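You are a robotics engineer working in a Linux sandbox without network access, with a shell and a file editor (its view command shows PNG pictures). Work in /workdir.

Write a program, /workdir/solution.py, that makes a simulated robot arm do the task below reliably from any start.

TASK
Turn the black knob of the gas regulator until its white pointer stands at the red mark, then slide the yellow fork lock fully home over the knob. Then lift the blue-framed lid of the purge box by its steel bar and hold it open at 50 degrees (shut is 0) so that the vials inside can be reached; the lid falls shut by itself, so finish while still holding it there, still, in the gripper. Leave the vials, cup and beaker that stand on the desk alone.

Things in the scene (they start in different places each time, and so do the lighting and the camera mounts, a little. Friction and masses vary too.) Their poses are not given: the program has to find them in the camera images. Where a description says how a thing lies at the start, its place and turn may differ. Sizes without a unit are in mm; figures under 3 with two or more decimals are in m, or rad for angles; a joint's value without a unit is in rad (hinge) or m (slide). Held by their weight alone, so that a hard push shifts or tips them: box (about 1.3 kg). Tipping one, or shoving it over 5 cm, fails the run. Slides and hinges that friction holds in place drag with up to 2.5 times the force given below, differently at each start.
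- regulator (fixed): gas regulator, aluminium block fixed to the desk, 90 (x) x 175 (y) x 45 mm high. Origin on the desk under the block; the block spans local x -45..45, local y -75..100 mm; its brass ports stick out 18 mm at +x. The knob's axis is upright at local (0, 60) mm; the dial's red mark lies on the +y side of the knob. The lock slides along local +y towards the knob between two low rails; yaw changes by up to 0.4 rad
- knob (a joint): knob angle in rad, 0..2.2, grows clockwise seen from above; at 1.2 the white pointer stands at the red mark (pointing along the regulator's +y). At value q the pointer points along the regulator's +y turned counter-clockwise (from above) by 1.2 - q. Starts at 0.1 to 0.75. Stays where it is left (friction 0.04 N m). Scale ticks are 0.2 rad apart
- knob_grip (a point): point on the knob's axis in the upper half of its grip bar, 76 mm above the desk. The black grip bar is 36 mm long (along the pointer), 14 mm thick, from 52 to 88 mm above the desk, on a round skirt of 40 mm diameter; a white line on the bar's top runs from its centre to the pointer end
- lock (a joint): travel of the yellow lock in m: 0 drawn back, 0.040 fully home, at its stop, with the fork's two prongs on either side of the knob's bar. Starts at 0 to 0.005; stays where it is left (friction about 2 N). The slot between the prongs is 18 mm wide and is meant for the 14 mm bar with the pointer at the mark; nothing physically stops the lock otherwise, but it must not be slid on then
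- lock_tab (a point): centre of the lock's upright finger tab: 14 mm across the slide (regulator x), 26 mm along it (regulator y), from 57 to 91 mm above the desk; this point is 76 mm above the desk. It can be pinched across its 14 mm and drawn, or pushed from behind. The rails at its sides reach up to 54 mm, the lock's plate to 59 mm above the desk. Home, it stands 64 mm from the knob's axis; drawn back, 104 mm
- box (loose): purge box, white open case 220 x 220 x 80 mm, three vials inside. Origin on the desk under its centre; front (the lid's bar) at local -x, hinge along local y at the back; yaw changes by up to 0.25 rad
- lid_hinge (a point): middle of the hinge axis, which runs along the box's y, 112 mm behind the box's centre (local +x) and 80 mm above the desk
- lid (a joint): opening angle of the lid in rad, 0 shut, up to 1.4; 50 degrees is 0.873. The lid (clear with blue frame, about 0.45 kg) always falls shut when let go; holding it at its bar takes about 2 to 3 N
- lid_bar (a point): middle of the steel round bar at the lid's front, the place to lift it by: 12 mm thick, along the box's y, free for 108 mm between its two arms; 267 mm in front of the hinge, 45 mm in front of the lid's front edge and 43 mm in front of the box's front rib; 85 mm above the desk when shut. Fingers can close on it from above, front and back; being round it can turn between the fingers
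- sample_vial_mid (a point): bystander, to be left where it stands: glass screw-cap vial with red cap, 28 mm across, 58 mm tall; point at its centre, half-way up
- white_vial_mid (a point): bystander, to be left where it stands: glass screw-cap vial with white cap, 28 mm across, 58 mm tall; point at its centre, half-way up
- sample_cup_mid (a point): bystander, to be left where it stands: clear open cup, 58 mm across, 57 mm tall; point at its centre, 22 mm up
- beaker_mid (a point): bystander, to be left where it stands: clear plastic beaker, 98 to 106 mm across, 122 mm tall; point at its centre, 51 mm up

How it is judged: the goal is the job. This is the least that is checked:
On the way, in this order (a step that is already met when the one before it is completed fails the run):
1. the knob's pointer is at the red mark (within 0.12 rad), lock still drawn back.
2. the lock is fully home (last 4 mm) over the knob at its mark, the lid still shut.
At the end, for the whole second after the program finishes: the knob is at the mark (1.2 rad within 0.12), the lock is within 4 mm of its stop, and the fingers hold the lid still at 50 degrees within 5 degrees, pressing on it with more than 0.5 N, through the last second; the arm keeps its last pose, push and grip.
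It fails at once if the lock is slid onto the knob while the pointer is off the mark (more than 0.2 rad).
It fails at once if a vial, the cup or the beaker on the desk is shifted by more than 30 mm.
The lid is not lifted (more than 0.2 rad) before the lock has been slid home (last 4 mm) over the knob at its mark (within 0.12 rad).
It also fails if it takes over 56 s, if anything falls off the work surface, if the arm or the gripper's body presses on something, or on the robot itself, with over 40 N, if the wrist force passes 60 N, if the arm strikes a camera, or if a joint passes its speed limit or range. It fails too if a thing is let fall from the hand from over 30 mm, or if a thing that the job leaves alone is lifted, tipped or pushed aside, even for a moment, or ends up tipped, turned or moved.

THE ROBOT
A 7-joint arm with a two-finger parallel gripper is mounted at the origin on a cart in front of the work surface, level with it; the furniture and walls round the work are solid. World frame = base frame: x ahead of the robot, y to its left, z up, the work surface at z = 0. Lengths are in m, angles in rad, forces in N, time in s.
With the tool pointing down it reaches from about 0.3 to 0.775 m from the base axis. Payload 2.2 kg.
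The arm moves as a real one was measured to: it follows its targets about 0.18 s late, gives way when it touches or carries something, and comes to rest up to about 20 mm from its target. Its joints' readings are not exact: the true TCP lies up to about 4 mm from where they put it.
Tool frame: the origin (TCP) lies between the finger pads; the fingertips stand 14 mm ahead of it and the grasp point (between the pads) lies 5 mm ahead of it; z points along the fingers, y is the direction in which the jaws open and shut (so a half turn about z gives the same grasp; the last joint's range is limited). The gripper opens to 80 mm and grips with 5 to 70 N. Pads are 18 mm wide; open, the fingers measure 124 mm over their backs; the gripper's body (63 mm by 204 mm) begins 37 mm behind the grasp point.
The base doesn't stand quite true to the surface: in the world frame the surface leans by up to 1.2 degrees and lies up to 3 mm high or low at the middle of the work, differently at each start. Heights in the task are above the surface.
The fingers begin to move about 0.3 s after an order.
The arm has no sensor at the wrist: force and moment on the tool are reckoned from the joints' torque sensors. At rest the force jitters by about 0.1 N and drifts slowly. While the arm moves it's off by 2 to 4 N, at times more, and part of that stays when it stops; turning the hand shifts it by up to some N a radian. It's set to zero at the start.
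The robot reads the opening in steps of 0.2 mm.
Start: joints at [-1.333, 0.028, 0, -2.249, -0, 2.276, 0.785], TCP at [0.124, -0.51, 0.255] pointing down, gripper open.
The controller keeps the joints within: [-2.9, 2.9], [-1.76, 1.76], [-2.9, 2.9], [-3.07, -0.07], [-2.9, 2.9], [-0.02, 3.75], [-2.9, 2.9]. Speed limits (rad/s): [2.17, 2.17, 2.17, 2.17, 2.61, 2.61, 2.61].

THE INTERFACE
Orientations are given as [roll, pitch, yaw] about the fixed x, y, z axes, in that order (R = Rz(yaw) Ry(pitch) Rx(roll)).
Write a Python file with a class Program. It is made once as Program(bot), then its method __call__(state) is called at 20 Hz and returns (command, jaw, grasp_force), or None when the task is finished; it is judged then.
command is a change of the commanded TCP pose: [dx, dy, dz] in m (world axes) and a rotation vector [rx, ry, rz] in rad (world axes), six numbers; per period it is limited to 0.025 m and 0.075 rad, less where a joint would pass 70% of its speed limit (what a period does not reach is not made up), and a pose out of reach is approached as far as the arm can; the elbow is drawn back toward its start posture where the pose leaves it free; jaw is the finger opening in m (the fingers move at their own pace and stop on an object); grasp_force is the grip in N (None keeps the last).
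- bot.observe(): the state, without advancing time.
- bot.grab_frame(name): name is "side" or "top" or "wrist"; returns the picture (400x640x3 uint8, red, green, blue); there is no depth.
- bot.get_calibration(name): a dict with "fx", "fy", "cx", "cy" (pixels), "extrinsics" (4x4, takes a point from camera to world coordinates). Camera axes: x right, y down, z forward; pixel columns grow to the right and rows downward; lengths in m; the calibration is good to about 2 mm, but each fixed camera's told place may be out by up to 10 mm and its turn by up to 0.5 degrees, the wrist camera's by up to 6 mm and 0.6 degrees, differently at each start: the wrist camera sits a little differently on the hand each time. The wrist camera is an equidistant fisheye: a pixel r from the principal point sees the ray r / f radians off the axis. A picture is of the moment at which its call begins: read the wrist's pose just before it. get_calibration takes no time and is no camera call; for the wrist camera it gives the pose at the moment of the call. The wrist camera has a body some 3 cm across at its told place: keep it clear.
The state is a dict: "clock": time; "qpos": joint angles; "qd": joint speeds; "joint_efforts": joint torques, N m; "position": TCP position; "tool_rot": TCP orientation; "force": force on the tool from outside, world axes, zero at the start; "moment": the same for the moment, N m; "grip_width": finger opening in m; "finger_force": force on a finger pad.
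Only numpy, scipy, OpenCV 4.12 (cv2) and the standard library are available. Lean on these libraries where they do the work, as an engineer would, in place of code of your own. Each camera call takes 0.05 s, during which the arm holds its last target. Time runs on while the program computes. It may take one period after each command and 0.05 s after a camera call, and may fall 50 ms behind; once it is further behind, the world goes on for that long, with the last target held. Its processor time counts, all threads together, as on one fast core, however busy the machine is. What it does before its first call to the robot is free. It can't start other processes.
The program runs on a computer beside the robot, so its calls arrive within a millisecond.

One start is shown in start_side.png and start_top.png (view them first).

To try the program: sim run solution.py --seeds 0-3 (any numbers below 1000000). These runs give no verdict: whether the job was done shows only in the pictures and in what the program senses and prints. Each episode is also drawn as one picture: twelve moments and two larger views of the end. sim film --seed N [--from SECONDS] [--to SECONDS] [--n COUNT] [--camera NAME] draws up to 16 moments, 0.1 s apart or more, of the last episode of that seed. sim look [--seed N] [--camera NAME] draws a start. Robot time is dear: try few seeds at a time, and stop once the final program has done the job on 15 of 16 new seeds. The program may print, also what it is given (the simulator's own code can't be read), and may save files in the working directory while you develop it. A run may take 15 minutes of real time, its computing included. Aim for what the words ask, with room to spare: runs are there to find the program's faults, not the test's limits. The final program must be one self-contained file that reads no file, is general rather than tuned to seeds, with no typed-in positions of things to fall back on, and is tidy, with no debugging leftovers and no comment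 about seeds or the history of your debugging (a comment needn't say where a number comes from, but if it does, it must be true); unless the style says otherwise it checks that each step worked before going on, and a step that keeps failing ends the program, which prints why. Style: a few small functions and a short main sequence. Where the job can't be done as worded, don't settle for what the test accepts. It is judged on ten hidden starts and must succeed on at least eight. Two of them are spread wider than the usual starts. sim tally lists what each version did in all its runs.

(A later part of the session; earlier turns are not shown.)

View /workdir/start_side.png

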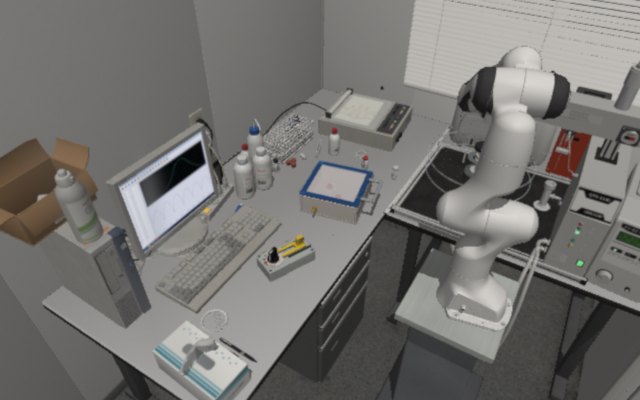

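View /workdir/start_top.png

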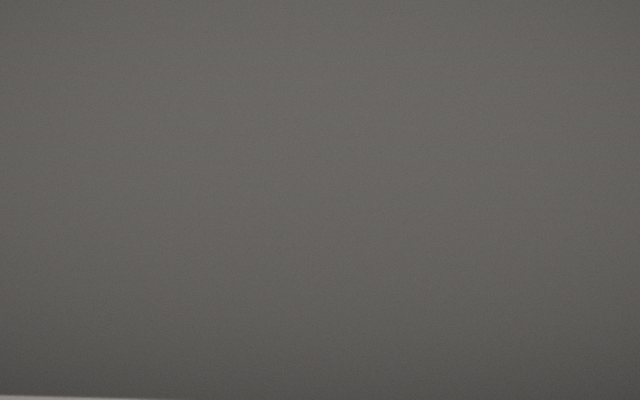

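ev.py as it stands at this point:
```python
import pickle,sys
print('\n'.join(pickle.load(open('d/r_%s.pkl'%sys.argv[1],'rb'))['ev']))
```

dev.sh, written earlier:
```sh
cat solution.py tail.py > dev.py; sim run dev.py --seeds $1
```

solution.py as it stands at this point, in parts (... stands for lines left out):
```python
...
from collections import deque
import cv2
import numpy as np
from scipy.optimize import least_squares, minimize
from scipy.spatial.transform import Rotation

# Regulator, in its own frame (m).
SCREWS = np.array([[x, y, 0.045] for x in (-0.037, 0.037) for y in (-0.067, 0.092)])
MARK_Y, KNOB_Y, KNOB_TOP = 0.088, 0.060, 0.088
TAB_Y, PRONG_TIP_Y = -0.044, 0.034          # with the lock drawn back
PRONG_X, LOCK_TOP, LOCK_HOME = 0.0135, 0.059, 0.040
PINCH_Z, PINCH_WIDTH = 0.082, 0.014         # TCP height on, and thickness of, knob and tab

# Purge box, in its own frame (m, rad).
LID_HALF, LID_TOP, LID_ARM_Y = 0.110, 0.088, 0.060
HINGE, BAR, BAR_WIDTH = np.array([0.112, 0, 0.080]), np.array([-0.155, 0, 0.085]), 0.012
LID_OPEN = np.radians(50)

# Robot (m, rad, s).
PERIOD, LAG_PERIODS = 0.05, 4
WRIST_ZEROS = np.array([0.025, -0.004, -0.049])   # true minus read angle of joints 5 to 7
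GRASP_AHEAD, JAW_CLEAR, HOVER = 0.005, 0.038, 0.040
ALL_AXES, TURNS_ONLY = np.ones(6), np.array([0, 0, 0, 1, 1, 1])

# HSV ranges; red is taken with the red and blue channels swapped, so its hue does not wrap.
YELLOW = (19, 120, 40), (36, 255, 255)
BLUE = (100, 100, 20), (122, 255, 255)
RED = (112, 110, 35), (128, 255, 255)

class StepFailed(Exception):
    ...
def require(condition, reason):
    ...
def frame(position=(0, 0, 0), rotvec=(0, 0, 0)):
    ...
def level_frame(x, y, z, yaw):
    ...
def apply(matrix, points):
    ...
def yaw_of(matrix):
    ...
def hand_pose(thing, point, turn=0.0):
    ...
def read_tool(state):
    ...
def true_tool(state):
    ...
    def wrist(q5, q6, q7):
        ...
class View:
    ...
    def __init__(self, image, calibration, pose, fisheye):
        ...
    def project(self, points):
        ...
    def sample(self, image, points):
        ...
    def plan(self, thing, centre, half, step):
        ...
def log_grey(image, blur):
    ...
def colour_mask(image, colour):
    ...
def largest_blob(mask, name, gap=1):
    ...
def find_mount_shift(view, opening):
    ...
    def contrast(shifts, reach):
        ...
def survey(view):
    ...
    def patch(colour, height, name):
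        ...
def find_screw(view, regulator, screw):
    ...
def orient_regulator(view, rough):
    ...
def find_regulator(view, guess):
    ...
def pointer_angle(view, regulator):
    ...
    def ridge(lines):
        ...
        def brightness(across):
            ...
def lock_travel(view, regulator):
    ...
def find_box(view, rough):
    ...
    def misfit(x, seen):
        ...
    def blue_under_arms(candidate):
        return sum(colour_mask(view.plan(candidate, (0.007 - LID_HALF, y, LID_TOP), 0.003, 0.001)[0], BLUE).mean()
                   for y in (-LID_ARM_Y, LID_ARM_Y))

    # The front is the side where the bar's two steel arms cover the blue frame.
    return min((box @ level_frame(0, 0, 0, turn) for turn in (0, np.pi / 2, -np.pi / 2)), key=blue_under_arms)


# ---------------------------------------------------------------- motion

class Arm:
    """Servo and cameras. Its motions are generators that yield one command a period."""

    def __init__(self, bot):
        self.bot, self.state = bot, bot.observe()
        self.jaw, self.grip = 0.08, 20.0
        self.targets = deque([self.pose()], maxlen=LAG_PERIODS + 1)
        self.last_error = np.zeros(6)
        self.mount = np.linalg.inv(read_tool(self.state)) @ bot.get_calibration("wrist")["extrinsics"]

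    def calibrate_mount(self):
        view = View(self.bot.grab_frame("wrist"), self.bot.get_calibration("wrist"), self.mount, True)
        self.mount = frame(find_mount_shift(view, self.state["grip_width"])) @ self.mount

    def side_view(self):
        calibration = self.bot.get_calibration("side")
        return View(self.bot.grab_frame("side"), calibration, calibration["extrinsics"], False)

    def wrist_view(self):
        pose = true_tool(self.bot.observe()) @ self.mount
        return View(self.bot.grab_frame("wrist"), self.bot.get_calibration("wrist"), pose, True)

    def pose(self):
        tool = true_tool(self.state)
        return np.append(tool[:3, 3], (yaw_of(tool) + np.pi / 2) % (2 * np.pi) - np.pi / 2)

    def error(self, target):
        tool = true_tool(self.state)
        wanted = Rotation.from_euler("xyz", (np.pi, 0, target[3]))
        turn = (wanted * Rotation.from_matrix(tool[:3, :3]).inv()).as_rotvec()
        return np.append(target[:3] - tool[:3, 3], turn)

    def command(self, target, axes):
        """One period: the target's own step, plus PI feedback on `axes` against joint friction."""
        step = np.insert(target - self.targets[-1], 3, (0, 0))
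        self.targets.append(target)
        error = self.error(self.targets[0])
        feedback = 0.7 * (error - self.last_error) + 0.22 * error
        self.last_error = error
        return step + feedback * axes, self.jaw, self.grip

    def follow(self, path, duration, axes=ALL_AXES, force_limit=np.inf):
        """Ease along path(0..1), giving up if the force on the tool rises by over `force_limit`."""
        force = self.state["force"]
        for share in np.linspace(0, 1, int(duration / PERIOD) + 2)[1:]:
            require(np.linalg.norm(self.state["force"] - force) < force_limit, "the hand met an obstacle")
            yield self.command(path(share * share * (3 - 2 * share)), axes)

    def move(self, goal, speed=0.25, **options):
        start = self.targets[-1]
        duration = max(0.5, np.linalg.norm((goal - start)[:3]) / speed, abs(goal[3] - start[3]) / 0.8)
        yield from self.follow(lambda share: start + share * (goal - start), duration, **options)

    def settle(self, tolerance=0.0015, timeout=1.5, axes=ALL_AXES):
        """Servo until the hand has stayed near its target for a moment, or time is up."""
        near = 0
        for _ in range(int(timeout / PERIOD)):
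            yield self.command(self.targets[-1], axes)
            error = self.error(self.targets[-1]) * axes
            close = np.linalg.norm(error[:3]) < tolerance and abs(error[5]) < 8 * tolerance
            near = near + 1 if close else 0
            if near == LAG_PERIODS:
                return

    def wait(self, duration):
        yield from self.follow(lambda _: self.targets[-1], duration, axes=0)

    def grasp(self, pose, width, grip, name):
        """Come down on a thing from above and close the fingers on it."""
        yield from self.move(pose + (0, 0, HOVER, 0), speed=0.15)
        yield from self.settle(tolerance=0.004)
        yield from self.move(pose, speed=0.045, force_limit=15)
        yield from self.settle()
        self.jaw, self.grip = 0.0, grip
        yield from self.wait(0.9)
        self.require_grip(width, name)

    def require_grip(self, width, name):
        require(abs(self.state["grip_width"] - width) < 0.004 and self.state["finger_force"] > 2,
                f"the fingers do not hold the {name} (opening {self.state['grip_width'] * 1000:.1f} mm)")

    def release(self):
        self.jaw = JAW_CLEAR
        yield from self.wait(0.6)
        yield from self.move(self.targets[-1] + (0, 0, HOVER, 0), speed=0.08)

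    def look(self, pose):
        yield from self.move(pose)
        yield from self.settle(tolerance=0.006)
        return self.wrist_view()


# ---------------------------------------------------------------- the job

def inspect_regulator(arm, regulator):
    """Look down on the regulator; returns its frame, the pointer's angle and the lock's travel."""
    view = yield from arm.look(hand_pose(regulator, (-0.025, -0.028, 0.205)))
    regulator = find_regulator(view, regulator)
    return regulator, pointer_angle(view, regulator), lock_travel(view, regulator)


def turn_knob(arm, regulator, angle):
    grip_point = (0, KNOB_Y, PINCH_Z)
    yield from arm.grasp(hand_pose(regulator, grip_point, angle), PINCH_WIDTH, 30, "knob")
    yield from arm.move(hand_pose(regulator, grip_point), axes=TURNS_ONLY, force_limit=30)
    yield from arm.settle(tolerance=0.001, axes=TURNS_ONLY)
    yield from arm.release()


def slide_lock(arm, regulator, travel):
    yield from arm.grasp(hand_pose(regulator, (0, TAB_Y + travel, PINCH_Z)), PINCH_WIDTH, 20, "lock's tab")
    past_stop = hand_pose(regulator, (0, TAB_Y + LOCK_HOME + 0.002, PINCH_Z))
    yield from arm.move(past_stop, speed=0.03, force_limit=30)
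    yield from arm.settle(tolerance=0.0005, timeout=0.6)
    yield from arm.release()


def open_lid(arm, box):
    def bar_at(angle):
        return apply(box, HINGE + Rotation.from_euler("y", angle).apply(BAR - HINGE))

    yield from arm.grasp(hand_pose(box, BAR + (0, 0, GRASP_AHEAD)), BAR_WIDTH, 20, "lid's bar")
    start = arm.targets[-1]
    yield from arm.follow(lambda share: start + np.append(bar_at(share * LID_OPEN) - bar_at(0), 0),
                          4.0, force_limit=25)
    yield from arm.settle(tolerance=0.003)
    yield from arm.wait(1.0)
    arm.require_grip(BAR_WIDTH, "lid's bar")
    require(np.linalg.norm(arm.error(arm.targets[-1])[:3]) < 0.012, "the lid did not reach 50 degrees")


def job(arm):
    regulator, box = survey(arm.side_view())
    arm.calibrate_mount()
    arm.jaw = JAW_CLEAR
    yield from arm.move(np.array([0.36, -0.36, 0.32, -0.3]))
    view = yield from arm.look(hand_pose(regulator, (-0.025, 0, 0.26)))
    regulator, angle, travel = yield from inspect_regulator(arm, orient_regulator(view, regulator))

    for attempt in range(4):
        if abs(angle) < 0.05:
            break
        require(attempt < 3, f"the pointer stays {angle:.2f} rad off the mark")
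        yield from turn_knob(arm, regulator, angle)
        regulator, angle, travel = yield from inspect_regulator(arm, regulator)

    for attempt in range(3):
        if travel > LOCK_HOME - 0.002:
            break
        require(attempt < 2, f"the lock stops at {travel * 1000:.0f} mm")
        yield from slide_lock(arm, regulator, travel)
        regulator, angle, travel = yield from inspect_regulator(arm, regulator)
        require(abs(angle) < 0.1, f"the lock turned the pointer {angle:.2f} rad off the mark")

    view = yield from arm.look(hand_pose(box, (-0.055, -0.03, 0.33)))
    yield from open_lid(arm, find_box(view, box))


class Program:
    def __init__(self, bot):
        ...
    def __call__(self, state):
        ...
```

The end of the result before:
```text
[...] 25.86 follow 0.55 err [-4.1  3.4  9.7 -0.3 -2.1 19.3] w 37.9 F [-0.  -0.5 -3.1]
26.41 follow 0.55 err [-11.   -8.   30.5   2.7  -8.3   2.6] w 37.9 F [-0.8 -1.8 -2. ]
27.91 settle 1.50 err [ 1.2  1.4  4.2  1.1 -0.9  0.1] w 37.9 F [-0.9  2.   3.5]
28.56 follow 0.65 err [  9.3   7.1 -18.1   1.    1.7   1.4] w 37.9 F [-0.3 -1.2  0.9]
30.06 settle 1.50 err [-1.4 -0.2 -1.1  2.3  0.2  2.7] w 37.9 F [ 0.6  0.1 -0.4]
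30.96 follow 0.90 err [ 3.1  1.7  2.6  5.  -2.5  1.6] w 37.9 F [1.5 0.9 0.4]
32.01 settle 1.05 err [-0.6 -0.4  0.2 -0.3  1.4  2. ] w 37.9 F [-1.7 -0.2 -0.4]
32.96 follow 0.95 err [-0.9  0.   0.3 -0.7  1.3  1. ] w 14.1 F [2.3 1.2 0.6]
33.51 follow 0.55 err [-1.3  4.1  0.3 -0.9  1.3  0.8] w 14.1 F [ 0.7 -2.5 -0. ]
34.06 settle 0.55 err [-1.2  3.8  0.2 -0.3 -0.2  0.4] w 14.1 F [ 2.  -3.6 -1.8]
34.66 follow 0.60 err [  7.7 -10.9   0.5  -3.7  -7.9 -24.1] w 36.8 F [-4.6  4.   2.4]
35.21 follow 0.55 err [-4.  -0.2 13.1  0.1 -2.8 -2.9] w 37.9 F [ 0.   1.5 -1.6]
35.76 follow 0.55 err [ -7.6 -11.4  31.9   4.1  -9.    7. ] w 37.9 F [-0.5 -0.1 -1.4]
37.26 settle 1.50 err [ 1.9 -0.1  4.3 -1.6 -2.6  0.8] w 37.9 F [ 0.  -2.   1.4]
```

```bash
cd /workdir; cat > vr.py <<'E'
import pickle,sys,cv2,numpy as np
G=pickle.load(open('d/r_%s.pkl'%sys.argv[1],'rb'))
ims=[v[0][:,:,::-1] for v in G['views']]; ims+=[ims[0]*0]*(-len(ims)%3)
cv2.imwrite('v.png',np.vstack([np.hstack(ims[i:i+3]) for i in range(0,len(ims),3)]))
E
cat > lg.py <<'E'
import pickle,sys,numpy as np
np.set_printoptions(precision=1,suppress=True,linewidth=200,formatter={'float':'{:6.1f}'.format})
G=pickle.load(open('d/r_%s.pkl'%sys.argv[1],'rb'))
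for st,t,e,r in G['log'][::int(sys.argv[4])]:
    if float(sys.argv[2])<st['clock']<float(sys.argv[3]): print('%.2f'%st['clock'],t*1e3,e*1e3,st['force'],'%.1f %.1f'%(st['grip_width']*1e3,st['finger_force']))
E
python3 vr.py -0.0784; python3 lg.py -0.0784 14 25.5 2
```

View /workdir/v.png

```text
14.01 [ 553.2  360.0   81.2 1658.8] [  -1.2   -0.9    1.3    0.6    1.6   12.0] [   1.2   13.1   -2.1] 13.8 30.1
14.11 [ 553.2  360.0   81.2 1658.8] [  -1.2   -0.9    1.3    0.0    0.4    6.9] [   0.9   13.2   -1.9] 13.8 30.1
14.21 [ 553.2  360.0   81.2 1658.8] [  -1.2   -0.8    1.3   -0.3   -0.3    4.2] [   0.8   13.2   -1.6] 13.8 30.1
14.31 [ 553.2  360.0   81.2 1658.8] [  -1.2   -0.9    1.3   -0.1   -0.5    2.4] [   0.4   13.0   -1.2] 13.8 30.1
14.41 [ 553.2  360.0   81.2 1658.8] [  -1.2   -0.9    1.3    0.3   -0.6    0.8] [   0.1   12.9   -1.1] 13.8 30.1
14.51 [ 553.2  360.0   81.2 1658.8] [  -1.2   -0.9    1.3    0.4   -0.8   -0.5] [  -0.1   12.8   -1.0] 13.8 30.1
14.61 [ 553.2  360.0   81.2 1658.8] [  -0.9   -1.0    1.4    0.5   -2.5   -1.6] [  -4.3   10.7    0.8] 16.1 0.0
14.71 [ 553.2  360.0   81.2 1658.8] [   1.2   -0.8    2.2    4.3  -10.5   -3.5] [  -4.3   10.7    0.8] 24.7 0.0
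14.81 [ 553.2  360.0   81.2 1658.8] [   2.0   -0.8    2.5    5.7  -13.5   -5.1] [  -4.1   10.5    0.8] 34.5 0.0
14.91 [ 553.2  360.0   84.7 1658.8] [   2.2   -0.8    2.6    5.9  -14.2   -6.1] [  -4.3   10.8    0.9] 37.5 0.0
15.01 [ 553.2  360.0   93.3 1658.8] [   2.0   -0.6    2.4    5.8  -14.1   -6.7] [  -4.5   10.5    0.5] 37.9 0.0
15.11 [ 553.2  360.0  104.0 1658.8] [   0.9   -0.5    3.7    4.5  -11.0   -6.9] [  -5.6    9.3   -0.1] 37.9 0.0
15.21 [ 553.2  360.0  113.9 1658.8] [  -1.0   -0.8    5.9    1.4   -5.4   -7.1] [  -5.6    9.6   -2.0] 37.9 0.0
15.31 [ 553.2  360.0  120.3 1658.8] [  -2.2   -1.3    5.6   -0.9   -3.0   -7.6] [  -5.7   10.3   -3.2] 37.9 0.0
15.41 [ 552.8  357.9  123.2 1658.8] [  -2.6   -1.9    1.3   -2.3   -3.6   -8.7] [  -4.8   10.3   -1.7] 37.9 0.0
15.51 [ 550.1  343.6  136.4 1658.8] [  -2.2   -2.0   -5.7   -3.8   -3.3   -9.8] [  -4.1    9.3   -1.1] 37.9 0.0
15.61 [ 545.8  321.2  157.1 1658.8] [  -1.1   -1.7  -10.4   -4.5   -1.6   -9.6] [  -4.9   10.7   -1.7] 37.9 0.0
15.71 [ 541.2  297.1  179.3 1658.8] [  -0.9   -6.5   -0.6    0.5   -4.9   -3.6] [  -5.7   12.1   -1.7] 37.9 0.0
15.81 [ 537.5  278.0  197.0 1658.8] [  -3.4  -11.0   13.3    6.9   -7.2   10.5] [  -5.7   12.9   -3.9] 37.9 0.0
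15.91 [ 536.0  270.1  204.2 1658.8] [  -8.3   -9.6   17.7    6.7   -2.5   16.1] [  -6.6   13.0   -4.1] 37.9 0.0
16.01 [ 536.0  270.1  204.2 1658.8] [ -10.6   -0.5    6.1    0.9    0.3   12.7] [  -5.2    8.8    0.1] 37.9 0.0
16.11 [ 536.0  270.1  204.2 1658.8] [  -5.4   12.6  -16.4   -8.1    2.3    9.2] [  -4.1    6.6    2.3] 37.9 0.0
16.21 [ 536.0  270.1  204.2 1658.8] [   5.6   18.4  -31.0  -14.0    5.6    4.7] [  -4.9    7.4    3.3] 37.9 0.0
16.31 [ 536.0  270.1  204.2 1658.8] [  16.3   12.1  -24.5   -8.6   -5.0  -14.8] [  -5.9    9.2    2.3] 37.9 0.0
16.41 [ 536.0  270.1  204.2 1658.8] [  20.1    1.3   -4.9   -0.3  -12.3  -26.7] [  -6.5    9.1    1.7] 37.9 0.0
16.51 [ 536.0  270.1  204.2 1658.8] [  15.7   -4.9   15.6    7.1  -13.8  -22.2] [  -7.1   10.1   -0.9] 37.9 0.0
16.61 [ 536.0  270.1  204.2 1658.8] [   5.3   -4.8   23.9   10.0  -11.6  -11.8] [  -7.3   11.6   -1.6] 37.9 0.0
16.71 [ 536.0  270.1  204.2 1658.8] [  -6.8   -1.5   16.2    3.2    4.4    1.8] [  -6.6   10.3   -0.6] 37.9 0.0
16.81 [ 536.0  270.1  204.2 1658.8] [ -12.6    1.9    1.2   -3.1   13.7   11.5] [  -5.4    8.8   -0.6] 37.9 0.0
16.91 [ 536.0  270.1  204.2 1658.8] [ -10.0    2.4  -11.5   -4.7   10.8   11.1] [  -4.5    9.3   -0.5] 37.9 0.0
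17.01 [ 536.0  270.1  204.2 1658.8] [  -4.0    0.0  -14.9   -5.3    4.6    3.7] [  -5.0    9.1    1.7] 37.9 0.0
17.11 [ 536.0  270.1  204.2 1658.8] [   3.8   -1.5   -7.8    0.4   -9.9   -3.9] [  -5.2   10.6    1.3] 37.9 0.0
17.21 [ 536.0  270.1  204.2 1658.8] [   7.9   -0.6    1.5    5.6  -16.8   -7.2] [  -6.1   11.9    1.0] 37.9 0.0
17.31 [ 536.0  270.1  204.2 1658.8] [   6.3   -0.0    6.7    5.3  -11.5   -6.7] [  -6.0   11.1    0.6] 37.9 0.0
17.41 [ 536.0  270.1  204.2 1658.8] [   3.6    0.7    6.6    1.9   -3.7   -3.9] [  -6.5   10.7   -0.1] 37.9 0.0
17.56 [ 538.0  269.1  198.1 1658.9] [  -1.3    0.4    1.9   -3.1    6.2   -0.7] [  -6.4   10.6   -0.5] 37.9 0.0
17.66 [ 542.9  266.5  182.7 1659.0] [  -3.0   -0.4   -0.2   -5.3   10.5   -0.5] [  -6.2   10.8   -0.5] 37.9 0.0
17.76 [ 549.3  263.2  162.7 1659.2] [  -1.0   -1.0   -5.1   -4.2    8.7   -0.0] [  -6.1   11.7    0.7] 37.9 0.0
17.86 [ 555.7  259.8  142.7 1659.4] [   4.2   -1.3  -13.0    1.2   -0.5    3.3] [  -5.2   12.5    3.8] 37.9 0.0
17.96 [ 560.7  257.2  127.4 1659.6] [   7.3   -0.4  -15.8    5.1   -3.4   11.6] [  -6.8   11.6    2.5] 37.9 0.0
18.06 [ 562.6  256.2  121.2 1659.7] [   7.1    2.1   -8.9    6.8    1.9   19.9] [  -5.6   10.3    1.1] 37.9 0.0
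18.16 [ 562.6  256.2  121.2 1659.7] [   4.2    5.4    5.1   10.9    3.4   16.7] [  -5.0    8.9    1.2] 37.9 0.0
18.26 [ 562.6  256.2  121.2 1659.7] [  -0.6    7.2   19.5   15.8   -2.2    8.1] [  -4.3    7.6   -0.9] 37.9 0.0
18.36 [ 562.6  256.2  121.2 1659.7] [  -6.2    4.2   23.1   12.5    0.2    1.8] [  -5.6    7.7   -1.4] 37.9 0.0
18.46 [ 562.6  256.2  121.2 1659.7] [ -10.2   -2.7   12.5    1.9   13.3   -4.0] [  -6.1    8.4   -1.9] 37.9 0.0
18.56 [ 562.6  256.2  121.2 1659.7] [  -9.8   -7.5   -3.0   -4.7   16.5   -9.5] [  -5.6    9.7   -1.2] 37.9 0.0
18.66 [ 562.6  256.2  121.2 1659.7] [  -7.2   -7.3  -14.1   -4.3   11.2  -10.2] [  -3.9   10.0    0.7] 37.9 0.0
18.76 [ 562.6  256.2  121.2 1659.7] [  -2.7   -3.0  -13.6   -0.7    2.5   -6.8] [  -3.2    9.8    1.2] 37.9 0.0
18.86 [ 562.6  256.2  121.2 1659.7] [   3.3    3.0   -4.5    6.6  -13.1   -2.0] [  -4.0    9.1    1.1] 37.9 0.0
18.96 [ 562.6  256.2  121.2 1659.7] [   5.6    5.9    4.1    8.5  -15.7    0.6] [  -4.5    7.3    0.8] 37.9 0.0
19.06 [ 562.6  256.2  121.2 1659.7] [   4.3    4.8    7.4    5.0   -7.9   -0.2] [  -4.7    7.0    0.1] 37.9 0.0
19.16 [ 562.6  256.2  121.2 1659.7] [   2.6    2.1    5.7    0.5   -0.9   -2.6] [  -5.9    6.9   -0.2] 37.9 0.0
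19.26 [ 562.6  256.2  121.2 1659.7] [  -0.5   -0.9    2.0   -4.2    7.0   -4.6] [  -4.9    7.5   -0.2] 37.9 0.0
19.36 [ 562.6  256.2  121.2 1659.7] [  -2.7   -2.1   -0.7   -7.0   12.5   -5.0] [  -3.8    8.1   -0.8] 37.9 0.0
19.46 [ 562.6  256.2  119.8 1659.7] [  -2.3   -2.0   -0.9   -6.1   10.5   -5.0] [  -3.8    7.8   -1.0] 37.9 0.0
19.56 [ 562.6  256.2  116.2 1659.7] [  -0.9   -1.4   -0.3   -3.1    3.6   -4.9] [  -3.5    8.0   -0.5] 37.9 0.0
19.66 [ 562.6  256.2  110.8 1659.7] [  -0.2   -1.0   -1.3   -1.5   -0.0   -4.9] [  -3.7    8.5   -0.2] 37.9 0.0
19.76 [ 562.6  256.2  104.5 1659.7] [  -0.1   -0.8   -4.6   -1.2   -0.6   -4.6] [  -3.8    8.5    0.1] 37.9 0.0
19.86 [ 562.6  256.2   97.9 1659.7] [   0.6   -0.0   -7.0    0.8   -4.8   -4.0] [  -3.8    7.9    0.4] 37.9 0.0
19.96 [ 562.6  256.2   91.6 1659.7] [   1.9    1.0   -6.6    4.1  -11.1   -3.4] [  -4.3    8.5    1.6] 37.9 0.0
20.06 [ 562.6  256.2   86.2 1659.7] [   1.8    1.4   -3.2    4.2   -9.3   -3.2] [  -5.8    8.5    0.7] 37.9 0.0
20.16 [ 562.6  256.2   82.6 1659.7] [   1.3    1.4    1.8    2.9   -3.9   -3.2] [  -4.8    9.9    0.2] 37.9 0.0
20.26 [ 562.6  256.2   81.2 1659.7] [   1.5    1.7    5.6    2.8   -1.7   -2.7] [  -5.6    9.0   -0.8] 37.9 0.0
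20.36 [ 562.6  256.2   81.2 1659.7] [   2.1    2.0    6.2    3.7   -2.8   -1.8] [  -5.7    9.7   -1.3] 37.9 0.0
20.46 [ 562.6  256.2   81.2 1659.7] [   1.2    1.6    4.1    2.9   -1.0   -1.0] [  -5.8    9.1   -1.5] 37.9 0.0
20.56 [ 562.6  256.2   81.2 1659.7] [  -1.1    0.5    2.0    0.5    4.0   -0.7] [  -5.5    8.6   -1.2] 37.9 0.0
20.66 [ 562.6  256.2   81.2 1659.7] [  -2.5   -0.5    0.7   -1.1    7.1   -0.7] [  -5.3    7.5   -0.8] 37.9 0.0
20.76 [ 562.6  256.2   81.2 1659.7] [  -2.5   -0.9    0.6   -1.5    7.2   -0.7] [  -5.8    7.2   -0.5] 37.9 0.0
20.86 [ 562.6  256.2   81.2 1659.7] [  -2.3   -1.2    0.6   -1.8    7.1   -0.7] [  -5.6    7.1   -0.7] 37.9 0.0
20.96 [ 562.6  256.2   81.2 1659.7] [  -2.3   -1.3    0.6   -1.8    7.1   -0.6] [  -5.6    7.1   -0.7] 37.9 0.0
21.06 [ 562.6  256.2   81.2 1659.7] [  -2.1   -1.1    0.7   -1.4    6.1   -0.6] [  -5.4    6.9   -0.6] 37.9 0.0
21.16 [ 562.6  256.2   81.2 1659.7] [  -1.7   -0.9    0.9   -0.5    3.9   -0.4] [  -4.9    7.1   -0.6] 37.9 0.0
21.26 [ 562.6  256.2   81.2 1659.7] [  -1.4   -0.6    1.1    0.2    2.0   -0.1] [  -4.6    7.4   -0.7] 37.9 0.0
21.36 [ 562.6  256.2   81.2 1659.7] [  -1.3   -0.4    1.1    0.2    1.2    0.1] [  -4.6    7.5   -0.5] 37.9 0.0
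21.46 [ 562.6  256.2   81.2 1659.7] [  -1.3   -0.5    1.0   -0.1    1.2    0.3] [  -4.7    7.6   -0.4] 37.9 0.0
21.56 [ 562.6  256.2   81.2 1659.7] [  -1.3   -0.6    0.6   -0.4    1.0    0.2] [  -4.4    7.7   -0.4] 37.9 0.0
21.66 [ 562.6  256.2   81.2 1659.7] [  -1.2   -0.7    0.1   -0.5    0.6    0.1] [  -4.6    7.6   -0.5] 37.9 0.0
21.76 [ 562.6  256.2   81.2 1659.7] [  -1.2   -0.7   -0.3   -0.5    0.4    0.1] [  -4.5    7.7   -0.6] 37.9 0.0
21.86 [ 562.6  256.2   81.2 1659.7] [  -1.1   -0.6   -0.3   -0.5    0.1    0.2] [  -4.5    8.0   -0.4] 37.9 0.0
21.96 [ 562.6  256.2   81.2 1659.7] [  -0.8   -0.4   -0.1   -0.3   -0.5    0.4] [  -4.8    7.8   -0.6] 37.9 0.0
22.06 [ 562.6  256.2   81.2 1659.7] [  -0.7   -0.3    0.1   -0.2   -0.9    0.5] [  -4.6    7.8   -0.6] 37.9 0.0
22.16 [ 562.6  256.2   81.2 1659.7] [  -0.6   -0.3    0.1   -0.3   -1.1    0.5] [  -4.6    7.8   -0.5] 31.8 0.0
22.26 [ 562.6  256.2   81.2 1659.7] [  -0.6   -0.3    0.1   -0.4   -1.1    0.5] [  -4.5    7.8   -0.5] 22.2 0.0
22.36 [ 562.6  256.2   81.2 1659.7] [  -0.7   -0.3    0.1   -0.7   -0.8    0.8] [   0.5   10.8   -6.7] 14.1 20.0
22.46 [ 562.6  256.2   81.2 1659.7] [  -0.7   -0.3    0.1   -1.1   -1.1    1.3] [   0.7   10.4   -5.3] 14.1 20.0
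22.56 [ 562.6  256.2   81.2 1659.7] [  -0.7   -0.3    0.1   -1.2   -1.1    1.3] [   0.8   10.2   -4.9] 14.1 20.0
22.66 [ 562.6  256.2   81.2 1659.7] [  -0.7   -0.3    0.1   -1.3   -1.1    1.3] [   0.8   10.4   -5.1] 14.1 20.0
22.76 [ 562.6  256.8   81.2 1659.7] [  -0.7   -0.3    0.1   -1.3   -1.1    1.4] [   0.8   10.3   -5.0] 14.1 20.0
22.86 [ 562.4  258.4   81.2 1659.7] [  -0.7   -0.3    0.1   -1.4   -1.2    1.4] [   0.8   10.2   -4.9] 14.1 20.0
22.96 [ 562.2  260.8   81.2 1659.7] [  -0.8    0.3    0.1   -1.4   -1.2    1.5] [   1.0    9.8   -4.9] 14.1 20.0
23.06 [ 561.9  264.0   81.2 1659.7] [  -0.9    1.8    0.1   -1.4   -1.2    1.9] [   1.2    8.9   -4.7] 14.1 20.0
23.16 [ 561.6  267.7   81.2 1659.7] [  -1.1    4.2    0.1   -1.5   -1.2    2.7] [   1.8    7.2   -4.5] 14.1 20.0
23.26 [ 561.2  271.8   81.2 1659.7] [  -1.3    7.2    0.1   -1.6   -1.3    3.9] [   2.7    5.0   -4.2] 14.1 20.0
23.36 [ 560.9  276.1   81.2 1659.7] [  -1.5   10.3    0.0   -2.0   -1.2    5.0] [   4.9    3.8   -6.9] 14.1 20.0
23.46 [ 560.5  280.5   81.2 1659.7] [  -1.5   10.3    0.0   -3.4    0.0    5.0] [   4.9    3.2   -6.4] 14.1 20.0
23.56 [ 560.1  284.7   81.2 1659.7] [  -1.1    5.9    0.0   -5.7    3.0    3.9] [   5.0    4.7   -6.4] 14.1 20.1
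23.66 [ 559.7  288.6   81.2 1659.7] [  -0.5   -0.4    0.0   -7.4    6.6    2.3] [   5.9    5.3   -6.1] 14.1 20.1
23.76 [ 559.4  292.1   81.2 1659.7] [  -0.2   -4.3    0.0   -6.5    6.7    1.1] [   6.5    5.6   -6.0] 14.1 20.1
23.86 [ 559.2  295.0   81.2 1659.7] [  -0.4   -3.5    0.0   -4.4    3.0    1.2] [   6.1    5.1   -5.6] 14.1 20.1
23.96 [ 559.0  297.0   81.2 1659.7] [  -0.7   -0.2    0.0   -2.8   -0.2    1.6] [   5.7    5.5   -6.2] 14.1 20.0
24.06 [ 558.9  298.1   81.2 1659.7] [  -0.9    2.5    0.0   -2.1   -0.8    1.9] [   5.6    4.4   -6.2] 14.1 20.0
24.16 [ 558.9  298.3   81.2 1659.7] [  -1.0    3.4   -0.0   -1.4    0.0    2.0] [   5.5    4.5   -5.7] 14.1 20.0
24.26 [ 558.9  298.3   81.2 1659.7] [  -1.0    3.4   -0.0    1.7    0.2    1.9] [   5.5    1.6   -4.4] 14.1 20.0
24.36 [ 558.9  298.3   81.2 1659.7] [  -1.0    3.5   -0.0    3.2   -1.1    2.4] [   5.4    1.6   -5.2] 14.1 20.0
24.46 [ 558.9  298.3   81.2 1659.7] [  -1.0    3.5   -0.0    3.3   -1.4    2.4] [   5.3    1.0   -5.0] 14.1 20.0
24.56 [ 558.9  298.3   81.2 1659.7] [  -1.0    3.4   -0.0    3.3   -1.4    2.3] [   5.6    0.3   -5.0] 14.1 20.0
24.66 [ 558.9  298.3   81.2 1659.7] [  -1.0    3.4   -0.0    3.3   -1.4    2.2] [   5.9   -0.3   -5.0] 14.1 20.0
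24.76 [ 558.9  298.3   81.2 1659.7] [  -1.0    3.3   -0.0    3.3   -1.4    2.2] [   6.0   -0.9   -4.9] 14.1 20.0
24.86 [ 558.9  298.3   81.2 1659.7] [  -1.0    3.3   -0.0    3.3   -1.4    2.2] [   6.0   -1.1   -4.9] 14.1 20.0
24.96 [ 558.9  298.3   81.2 1659.7] [  -1.0    3.3   -0.0    3.3   -1.3    2.2] [   6.1   -1.1   -4.9] 14.1 20.0
25.06 [ 558.9  298.3   81.2 1659.7] [  -0.3    2.1   -0.1    2.6   -2.1    0.8] [  -2.9    6.1   -0.3] 16.1 0.0
25.16 [ 558.9  298.3   81.2 1659.7] [   4.9   -8.2   -0.5   -1.2   -4.6   -6.2] [  -1.9    8.1    0.5] 24.7 0.8
25.26 [ 558.9  298.3   81.2 1659.7] [  10.6  -18.2   -0.6   -2.5   -6.6  -12.9] [  -4.2   10.8    1.0] 34.5 0.1
25.36 [ 558.9  298.3   84.7 1659.7] [  14.5  -24.1   -0.5   -2.6   -8.5  -17.5] [  -4.1   11.1    0.2] 37.7 0.0
25.46 [ 558.9  298.3   93.2 1659.7] [  14.8  -24.5   -0.5   -2.3   -8.6  -17.4] [  -5.0   11.2    0.1] 37.9 0.0
```

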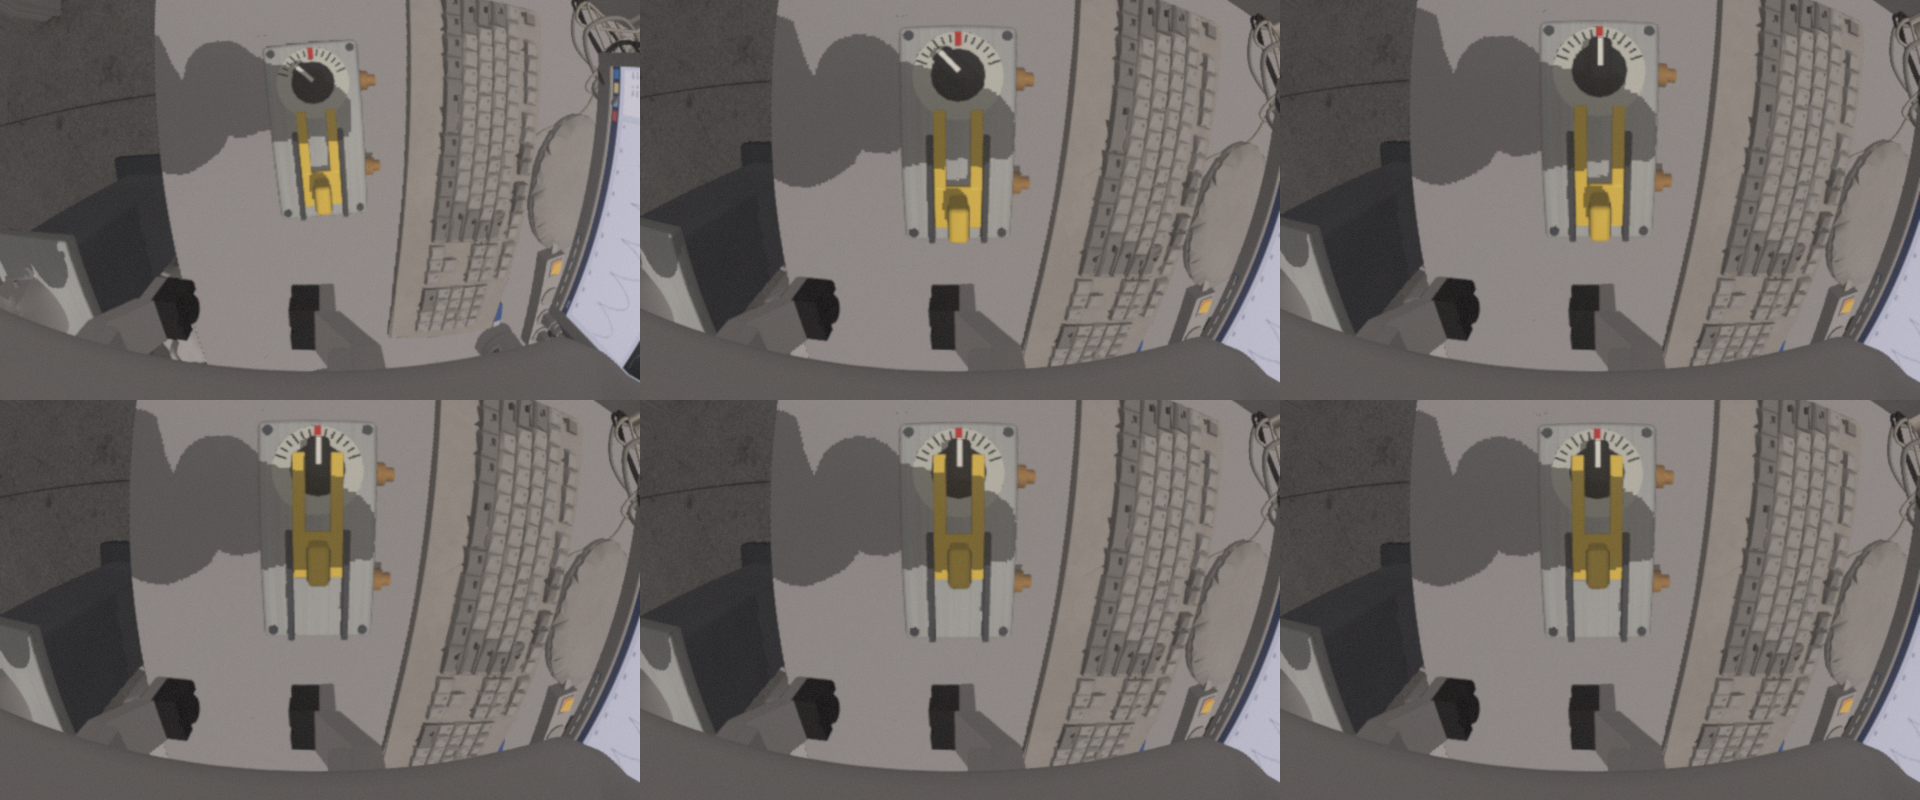

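```bash
cd /workdir; cat > idn.py <<'E'
import pickle,numpy as np
from scipy.optimize import least_squares
G=pickle.load(open('d/r_-0.0784.pkl','rb')); L=G['log'][:-1]
t=np.array([l[0]['clock'] for l in L]); x=np.array([l[0]['position'] for l in L]); u=x[0]+np.cumsum([l[3][0][:3] for l in L],0)
def sim(p,ts,us,x0,v0=0):
    w,z,d,f,b=p; dt=.005; T=np.arange(ts[0],ts[-1],dt); U=np.interp(T-d,ts,us)+b; X=np.zeros(len(T)); y=x0;v=v0
    for i in range(len(T)):
        X[i]=y; v+=dt*(w*w*(U[i]-y)-2*z*w*v); v=np.sign(v)*max(0,abs(v)-dt*w*w*f); y+=dt*v
    return np.interp(ts,T,X)
for a,b in((14.9,21.7),(25.5,32)):
  m=(t>a)&(t<b)
  for k in range(3):
    r=least_squares(lambda p:sim(p,t[m],u[m,k],x[m,k][0])-x[m,k],[10,.7,.05,.004,0],x_scale=[1,.1,.01,.001,.001]); print(k,r.x.round(4),r.fun.std().round(4))
E
python3 idn.py
```

```text
0 [5.05138e+01 1.88250e+00 2.55000e-01 4.10000e-03 7.00000e-04] 0.0025
1 [ 4.73472e+01  1.34920e+00  2.05000e-01  3.20000e-03 -1.30000e-03] 0.002
2 [ 8.4642e+00  4.9130e-01  1.1140e-01  4.2000e-03 -4.3000e-03] 0.0013
0 [ 2.23574e+01  1.44160e+00  2.40000e-01  1.70000e-03 -4.00000e-04] 0.0018
1 [ 1.6451e+01  1.1297e+00  1.7840e-01  2.1000e-03 -5.0000e-04] 0.0016
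2 [ 8.6642e+00  4.8340e-01  1.1290e-01  5.3000e-03 -4.2000e-03] 0.0017
```

```bash
cd /workdir; cat > tune.py <<'E'
import numpy as np, itertools
K=np.array(list(itertools.product([0,.2,.4,.7,1.],[.08,.12,.16,.2,.25],[0,1,2,3,4],[0,1,2])))
kp,ki,kd,mode=K.T
def run(w,z,d,f,D,T,b0):
    n=int(T/.05); s=np.linspace(0,1,n+1)[1:]; r=np.r_[np.zeros(10),D*s*s*(3-2*s),np.full(40,D)]
    y=np.zeros(len(K));v=y.copy();I=y+b0;e0=y.copy(); U=[I.copy()]*40; out=[]
    for i in range(10,len(r)):
        ref=np.where(mode==0,r[i-4],np.where(mode==1,r[i-7:i-1].mean(),r[i-5]))
        e=ref-y; I=I+ki*e; u=r[i]+I+kp*e+kd*(e-e0); e0=e
        for j in range(10):
            U.append(u); v=v+.005*(w*w*(U[-1-int(d/.005)]-y)-2*z*w*v); v=np.sign(v)*np.maximum(0,abs(v)-.005*w*w*f); y=y+.005*v
        out.append(abs(y-D))
    return np.array(out)[n+6:n+26].mean(0)
c=np.array([run(*p,D,T,b) for p in((8.5,.49,.085,.0045),(11,.7,.09,.004),(7.5,.45,.085,.005),(20,1.3,.12,.003)) for D,T in((.12,1.),(.04,.9),(.01,.9),(.003,.9),(.4,2)) for b in(-.004,.004)])
for i in np.argsort(c.mean(0))[:14]: print(K[i],(c[:,i].mean()*1e3).round(2),(c[:,i].max()*1e3).round(1))
E
python3 tune.py
```

```text
[0.7  0.25 2.   1.  ] 0.57 1.9
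[0.7 0.2 1.  2. ] 0.59 2.3
[0.7  0.25 1.   1.  ] 0.61 1.7
[0.7  0.25 2.   2.  ] 0.62 2.0
[0.7  0.16 1.   2.  ] 0.62 2.8
[1.   0.25 1.   1.  ] 0.62 1.8
[1.  0.2 1.  1. ] 0.63 2.3
[0.7  0.25 1.   2.  ] 0.64 1.8
[1.   0.25 2.   1.  ] 0.65 1.8
[0.7 0.2 2.  2. ] 0.66 2.4
[1.   0.25 2.   2.  ] 0.67 1.8
[1.  0.2 1.  2. ] 0.67 2.2
[0.7 0.2 1.  1. ] 0.67 2.3
[0.7 0.2 2.  1. ] 0.68 2.5
```

```bash
cd /workdir; python3 - <<'E'
s=open('solution.py').read()
a=s.index('# ---------------------------------------------------------------- motion'); b=s.index('def job(arm)')
s=s[:a]+'''# ---------------------------------------------------------------- motion

def along(direction):
    """Feedback along one unit direction only; the arm stays soft in all others."""
    twist = np.append(direction, (0, 0, 0))
    return np.outer(twist, twist)


class Arm:
    """Servo and cameras. Its motions are generators that yield one command a period."""

    def __init__(self, bot):
        self.bot, self.state = bot, bot.observe()
        self.jaw, self.grip = 0.08, 20.0
        self.targets = deque([self.pose()] * 8, maxlen=8)
        self.sent_target, self.sent_correction = self.pose(), np.zeros(6)
        self.trim = self.free_trim = self.last_error = np.zeros(6)
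        self.mount = np.linalg.inv(read_tool(self.state)) @ bot.get_calibration("wrist")["extrinsics"]

    def calibrate_mount(self):
        view = View(self.bot.grab_frame("wrist"), self.bot.get_calibration("wrist"), self.mount, True)
        self.mount = frame(find_mount_shift(view, self.state["grip_width"])) @ self.mount

    def side_view(self):
        calibration = self.bot.get_calibration("side")
        return View(self.bot.grab_frame("side"), calibration, calibration["extrinsics"], False)

    def wrist_view(self):
        pose = true_tool(self.bot.observe()) @ self.mount
        return View(self.bot.grab_frame("wrist"), self.bot.get_calibration("wrist"), pose, True)

    @property
    def target(self):
        return self.targets[-1]

    def pose(self):
        tool = true_tool(self.state)
        return np.append(tool[:3, 3], (yaw_of(tool) + np.pi / 2) % (2 * np.pi) - np.pi / 2)

    def error(self, target):
        tool = true_tool(self.state)
        wanted = Rotation.from_euler("xyz", (np.pi, 0, target[3]))
        turn = (wanted * Rotation.from_matrix(tool[:3, :3]).inv()).as_rotvec()
        return np.append(target[:3] - tool[:3, 3], turn)

    def command(self, target, axes):
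        """One period: the target's own step, plus PID feedback on `axes` against joint friction."""
        self.targets.append(target)
        error = self.error(np.mean(list(self.targets)[:-2], axis=0))   # older targets: the arm lags
        self.trim = self.trim + KI * axes @ error
        correction = self.trim + axes @ (KP * error + KD * (error - self.last_error))
        step = np.insert(target - self.sent_target, 3, (0, 0)) + correction - self.sent_correction
        self.sent_target, self.sent_correction, self.last_error = target, correction, error
        return step, self.jaw, self.grip

    def follow(self, path, duration, axes=ALL_AXES, force_limit=np.inf):
        """Ease along path(0..1), giving up if the force on the tool changes by over `force_limit`."""
        force = self.state["force"]
        for share in np.linspace(0, 1, int(duration / PERIOD) + 2)[1:]:
            require(np.linalg.norm(self.state["force"] - force) < force_limit, "the hand met an obstacle")
            yield self.command(path(share * share * (3 - 2 * share)), axes)

    def move(self, goal, speed=0.25, **options):
        start = self.target
        distance, turn = np.linalg.norm((goal - start)[:3]), abs(goal[3] - start[3])
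        duration = max(distance / speed, np.sqrt(6 * distance / ACCELERATION), turn / TURN_SPEED)
        yield from self.follow(lambda share: start + share * (goal - start), duration, **options)

    def settle(self, tolerance, timeout, axes=ALL_AXES):
        """Servo until the hand has stayed near its target for a moment, or time is up."""
        near = 0
        for _ in range(int(timeout / PERIOD)):
            yield self.command(self.target, axes)
            error = axes @ self.error(self.target)
            close = np.linalg.norm(error[:3]) < tolerance and abs(error[5]) < 8 * tolerance
            near = near + 1 if close else 0
            if near == 3:
                return

    def wait(self, duration):
        yield from self.follow(lambda _: self.target, duration, axes=NO_AXES)

    def look(self, pose):
        yield from self.move(pose)
        yield from self.settle(0.006, timeout=0.6)
        return self.wrist_view()

    def grasp(self, pose, width, grip, name):
        """Come down on a thing from above and close the fingers on it."""
        yield from self.move(pose + (0, 0, HOVER, 0))
        yield from self.settle(0.004, timeout=1.0)
        yield from self.move(pose, speed=0.04, force_limit=15)
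        yield from self.settle(0.0015, timeout=1.2)
        self.jaw, self.grip, self.free_trim = 0.0, grip, self.trim
        yield from self.wait(0.8)
        self.require_grip(width, name)

    def require_grip(self, width, name):
        require(abs(self.state["grip_width"] - width) < 0.004 and self.state["finger_force"] > 2,
                f"the fingers do not hold the {name} (opening {self.state['grip_width'] * 1000:.1f} mm)")

    def release(self):
        """Stop pushing, so that the hand does not spring away, then let go and rise."""
        self.targets.extend([self.pose()] * len(self.targets))
        pushing = self.trim
        self.jaw = JAW_CLEAR
        for self.trim in np.linspace(pushing, self.free_trim, 4)[1:]:
            yield self.command(self.target, NO_AXES)
        yield from self.wait(0.45)
        yield from self.move(self.target + (0, 0, HOVER, 0))


# ---------------------------------------------------------------- the job

def inspect_regulator(arm, regulator):
    """Look down on the regulator; returns its frame, the pointer's angle and the lock's travel."""
    view = yield from arm.look(hand_pose(regulator, (-0.025, -0.018, 0.205)))
    regulator = find_regulator(view, regulator)
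    return regulator, pointer_angle(view, regulator), lock_travel(view, regulator)


def turn_knob(arm, regulator, angle):
    grip_point = (0, KNOB_Y, PINCH_Z)
    yield from arm.grasp(hand_pose(regulator, grip_point, angle), PINCH_WIDTH, 30, "knob")
    yield from arm.move(hand_pose(regulator, grip_point), axes=YAW_AXIS, force_limit=30)
    yield from arm.settle(0.001, timeout=1.2, axes=YAW_AXIS)
    yield from arm.release()


def slide_lock(arm, regulator, travel):
    slide = along(regulator[:3, 1])
    yield from arm.grasp(hand_pose(regulator, (0, TAB_Y + travel, PINCH_Z)), PINCH_WIDTH, 20, "lock's tab")
    past_stop = hand_pose(regulator, (0, TAB_Y + LOCK_HOME + 0.003, PINCH_Z))
    yield from arm.move(past_stop, speed=0.03, axes=slide, force_limit=30)
    yield from arm.settle(0.0005, timeout=0.7, axes=slide)
    yield from arm.release()


def open_lid(arm, box):
    def lift(angle):
        """From the bar's shut place to its place at an opening angle."""
        return box[:3, :3] @ (Rotation.from_euler("y", angle).apply(BAR - HINGE) - (BAR - HINGE))

    yield from arm.grasp(hand_pose(box, BAR + (0, 0, GRASP_AHEAD)), BAR_WIDTH, 20, "lid's bar")
    start = arm.target
    yield from arm.follow(lambda share: start + np.append(lift(share * LID_OPEN), 0),
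                          duration=3.5, axes=NO_AXES, force_limit=25)
    tangent = box[:3, :3] @ (np.sin(LID_OPEN), 0, np.cos(LID_OPEN))
    yield from arm.settle(0.002, timeout=2.0, axes=along(tangent))
    yield from arm.wait(1.0)
    arm.require_grip(BAR_WIDTH, "lid's bar")
    short = np.degrees(tangent @ arm.error(arm.target)[:3] / np.linalg.norm(BAR - HINGE))
    require(abs(short) < 2.5, f"the lid stands {short:.1f} degrees short")


'''+s[b:]
s=s.replace("PERIOD, LAG_PERIODS = 0.05, 4\n","PERIOD, ACCELERATION, TURN_SPEED = 0.05, 0.8, 0.8\nKP, KI, KD = 0.7, 0.2, 1.5                        # per period\n")
s=s.replace("ALL_AXES, TURNS_ONLY = np.ones(6), np.array([0, 0, 0, 1, 1, 1])","ALL_AXES, YAW_AXIS, NO_AXES = np.eye(6), np.diag([0, 0, 0, 0, 0, 1]), np.zeros((6, 6))")
s=s.replace("-0.044, 0.034 ","-0.044, 0.032 ")
open('solution.py','w').write(s)
E
sh dev.sh 1-2; python3 ev.py -0.0784
```

```text
seed 1: ran (32.5 s, 0.1 s of it while the program computed)
  peaks (forces smoothed over 0.04 s; joint_speed as a share of its limit): {'wrist_N': 10.61, 'joint_speed': 0.41}
  printed:
    0.00 find_mount_shift [0.0024 0.0033 0.0014]
    5.35 find_regulator [ 0.5587  0.3006 -0.0001  0.0881  0.      0.    ]
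    5.35 pointer_angle 0.783
    5.35 lock_travel 0.002
    12.35 find_regulator [ 0.5587  0.3002 -0.0005  0.0896  0.      0.    ]
    12.35 pointer_angle -0.002
    12.35 lock_travel 0.002
    19.75 find_regulator [ 0.5587  0.3002 -0.0005  0.0904  0.      0.    ]
    19.75 pointer_angle -0.0173
    19.75 lock_travel 0.0398
    22.20 find_box [ 0.5767 -0.1981 -0.0074  0.3338  0.0302  0.0029]
    end 31.1 key -0.0784 w 0.011349999999999999 qd 0.0022152236088117836
seed 2: ran (32.5 s)
  peaks (forces smoothed over 0.04 s; joint_speed as a share of its limit): {'wrist_N': 10.68, 'joint_speed': 0.42}
  printed:
    0.00 find_mount_shift [ 0.0045 -0.0014 -0.0004]
    5.10 find_regulator [ 0.4898  0.2468  0.0031 -0.261   0.      0.    ]
    5.10 pointer_angle 0.9473
    5.10 lock_travel 0.0028
    12.45 find_regulator [ 0.4897  0.2464  0.0034 -0.261   0.      0.    ]
    12.45 pointer_angle -0.0313
    12.45 lock_travel 0.003
    19.85 find_regulator [ 0.4895  0.2465  0.0032 -0.2614  0.      0.    ]
    19.85 pointer_angle -0.0324
    19.85 lock_travel 0.04
    22.25 find_box [ 0.5455 -0.3354 -0.0083 -0.7597 -0.0252 -0.0183]
    end 31.1 key -0.0954 w 0.011349999999999999 qd 0.009549545945601319
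seed 1 drawn, picture: /workdir/pics/film_16_1.png
seed 2 drawn, picture: /workdir/pics/film_16_2.png
2 run
1.70 follow 1.70 err [13.8  2.3 -0.5 11.1  0.5 40.9] w 37.9 F [ 2.8  5.3 -0.1]
4.35 follow 2.65 err [ 0.7  7.7  0.8 -7.9  0.3 25.9] w 37.9 F [-9.6  5.8 -1.1]
4.50 settle 0.15 err [-1.8  0.7  1.8 -6.4 -6.3  1.3] w 37.9 F [ 0.5 -2.2 -0.3]
5.20 follow 0.70 err [-0.4  1.6 -7.9  2.3 -7.5 18.9] w 37.9 F [1.8 2.3 3.4]
5.35 settle 0.15 err [-0.8  0.2  3.4  1.7 -9.7  4.4] w 37.9 F [-0.6 -0.  -0.6]
6.40 follow 1.05 err [ 2.7  8.  -4.4 -5.4 -4.3 75.9] w 37.9 F [-5.1 -4.3 -0.6]
6.60 settle 0.20 err [-1.5 -1.5  1.8 -5.2  1.   3.7] w 37.9 F [ 3.   0.2 -0.9]
7.60 follow 1.00 err [-0.9 -0.5 -3.3  0.8  0.4 -0. ] w 37.9 F [-1.7 -0.2  2. ]
7.85 settle 0.25 err [-0.8 -0.3 -0.1  0.2  0.2  0.2] w 37.9 F [ 0.8 -0.1  0.6]
8.70 follow 0.85 err [-0.9 -0.7  1.3 -0.7  0.8  1.1] w 14.1 F [-0.  -0.4  2.8]
9.70 follow 1.00 err [ -1.1  -0.6   1.2   3.2   2.8 -79.4] w 14.1 F [ 5.8  5.8 -4.2]
10.00 settle 0.30 err [-1.1 -0.6  1.2  3.9  3.6  3.3] w 14.1 F [-1.9 -0.3 -0.8]
10.65 follow 0.50 err [ 0.1 -0.2  0.1  3.6  3.7  3. ] w 37.7 F [-2.  -1.9  0.8]
11.20 follow 0.55 err [-1.5 -1.6 12.5 -3.8  1.   2. ] w 37.9 F [ 0.8 -0.6 -2.8]
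12.15 follow 0.95 err [ 0.3 -7.2  7.4 -2.1 -2.  -0.2] w 37.9 F [ 1.  -0.   0.4]
12.35 settle 0.20 err [ 1.8  0.5 -1.5 -2.6  0.1 -0.1] w 37.9 F [-0.6  0.2  0.7]
13.25 follow 0.90 err [ 4.4  0.1 -7.6 11.7  1.9 -1.7] w 37.9 F [-0.6  1.4  1.2]
13.45 settle 0.20 err [ 0.   1.8  1.1 10.9 -0.3 -2.2] w 37.9 F [ 0.5 -0.4  0.7]
14.45 follow 1.00 err [ 0.5  0.5 -3.5  0.7 -0.5  0.1] w 37.9 F [-1.   0.5 -1.5]
14.65 settle 0.20 err [ 0.8  0.4  0.5 -0.2 -0.4 -0. ] w 37.9 F [0.4 0.3 0. ]
15.50 follow 0.85 err [-0.9 -0.2  0.1 -5.1  2.5  1.8] w 14.1 F [-1.3 -0.8  0.6]
16.90 follow 1.40 err [ -1.3   2.7  -0.1 -14.3   0.5 -13. ] w 14.1 F [ 0.4 -5.9 -0.6]
17.55 settle 0.65 err [ -1.4   2.5  -0.1 -11.5  -5.3  -9.9] w 14.1 F [-0.9 -4.6  2.3]
18.20 follow 0.50 err [ -0.2   0.1  -0.  -11.5  -5.5   0.6] w 37.7 F [ 1.7  6.2 -1.9]
18.75 follow 0.55 err [ -3.1  -3.2  14.1 -11.9   0.8  -7.4] w 37.9 F [ 2.2 -0.5 -2.8]
19.60 follow 0.85 err [-1.7 -1.3  5.2 -1.9  2.3 -3.2] w 37.9 F [-0.1  0.   1.7]
19.75 settle 0.15 err [ 2.1  0.7  0.7 -0.1 -1.3 -1.7] w 37.9 F [-0.7  0.3 -0.7]
22.00 follow 2.25 err [ -0.6 -10.8   4.2   4.7  -1.9   3.9] w 37.9 F [-1.6 -0.  -0.5]
22.20 settle 0.20 err [-1.1 -0.5  0.2  2.5 -1.3 -0.1] w 37.9 F [0.4 0.4 0.5]
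23.60 follow 1.40 err [ -3.3  -0.  -10.    3.2  -4.2   0.1] w 37.9 F [1.1 0.8 1.4]
23.80 settle 0.20 err [ 0.6 -0.3 -0.   0.5 -2.2 -0.2] w 37.9 F [ 0.4 -0.9  0.1]
24.85 follow 1.05 err [ 2.3 -1.1 -3.2  1.2 -0.8 -0.1] w 37.9 F [-0.6 -0.1  1.1]
25.25 settle 0.40 err [ 0.  -0.2 -0.2 -0.4  3.   0.8] w 37.9 F [-0.   1.1 -0.5]
26.10 follow 0.85 err [ 0.3  0.3  0.2 -7.   6.   5.4] w 11.3 F [-1.3  0.4  2.1]
29.65 follow 3.55 err [  4.2   5.1   6.3 -23.2  26.1 -30.4] w 11.3 F [-1.8 -3.3 -3.7]
30.05 settle 0.40 err [ -2.1   2.7   0.3 -23.4  25.8 -30.9] w 11.3 F [-1.1 -0.2  0.2]
31.10 follow 1.05 err [ -2.    2.7   0.4 -23.3  25.2 -31.1] w 11.3 F [ 0.1 -0.2  0.4]
```

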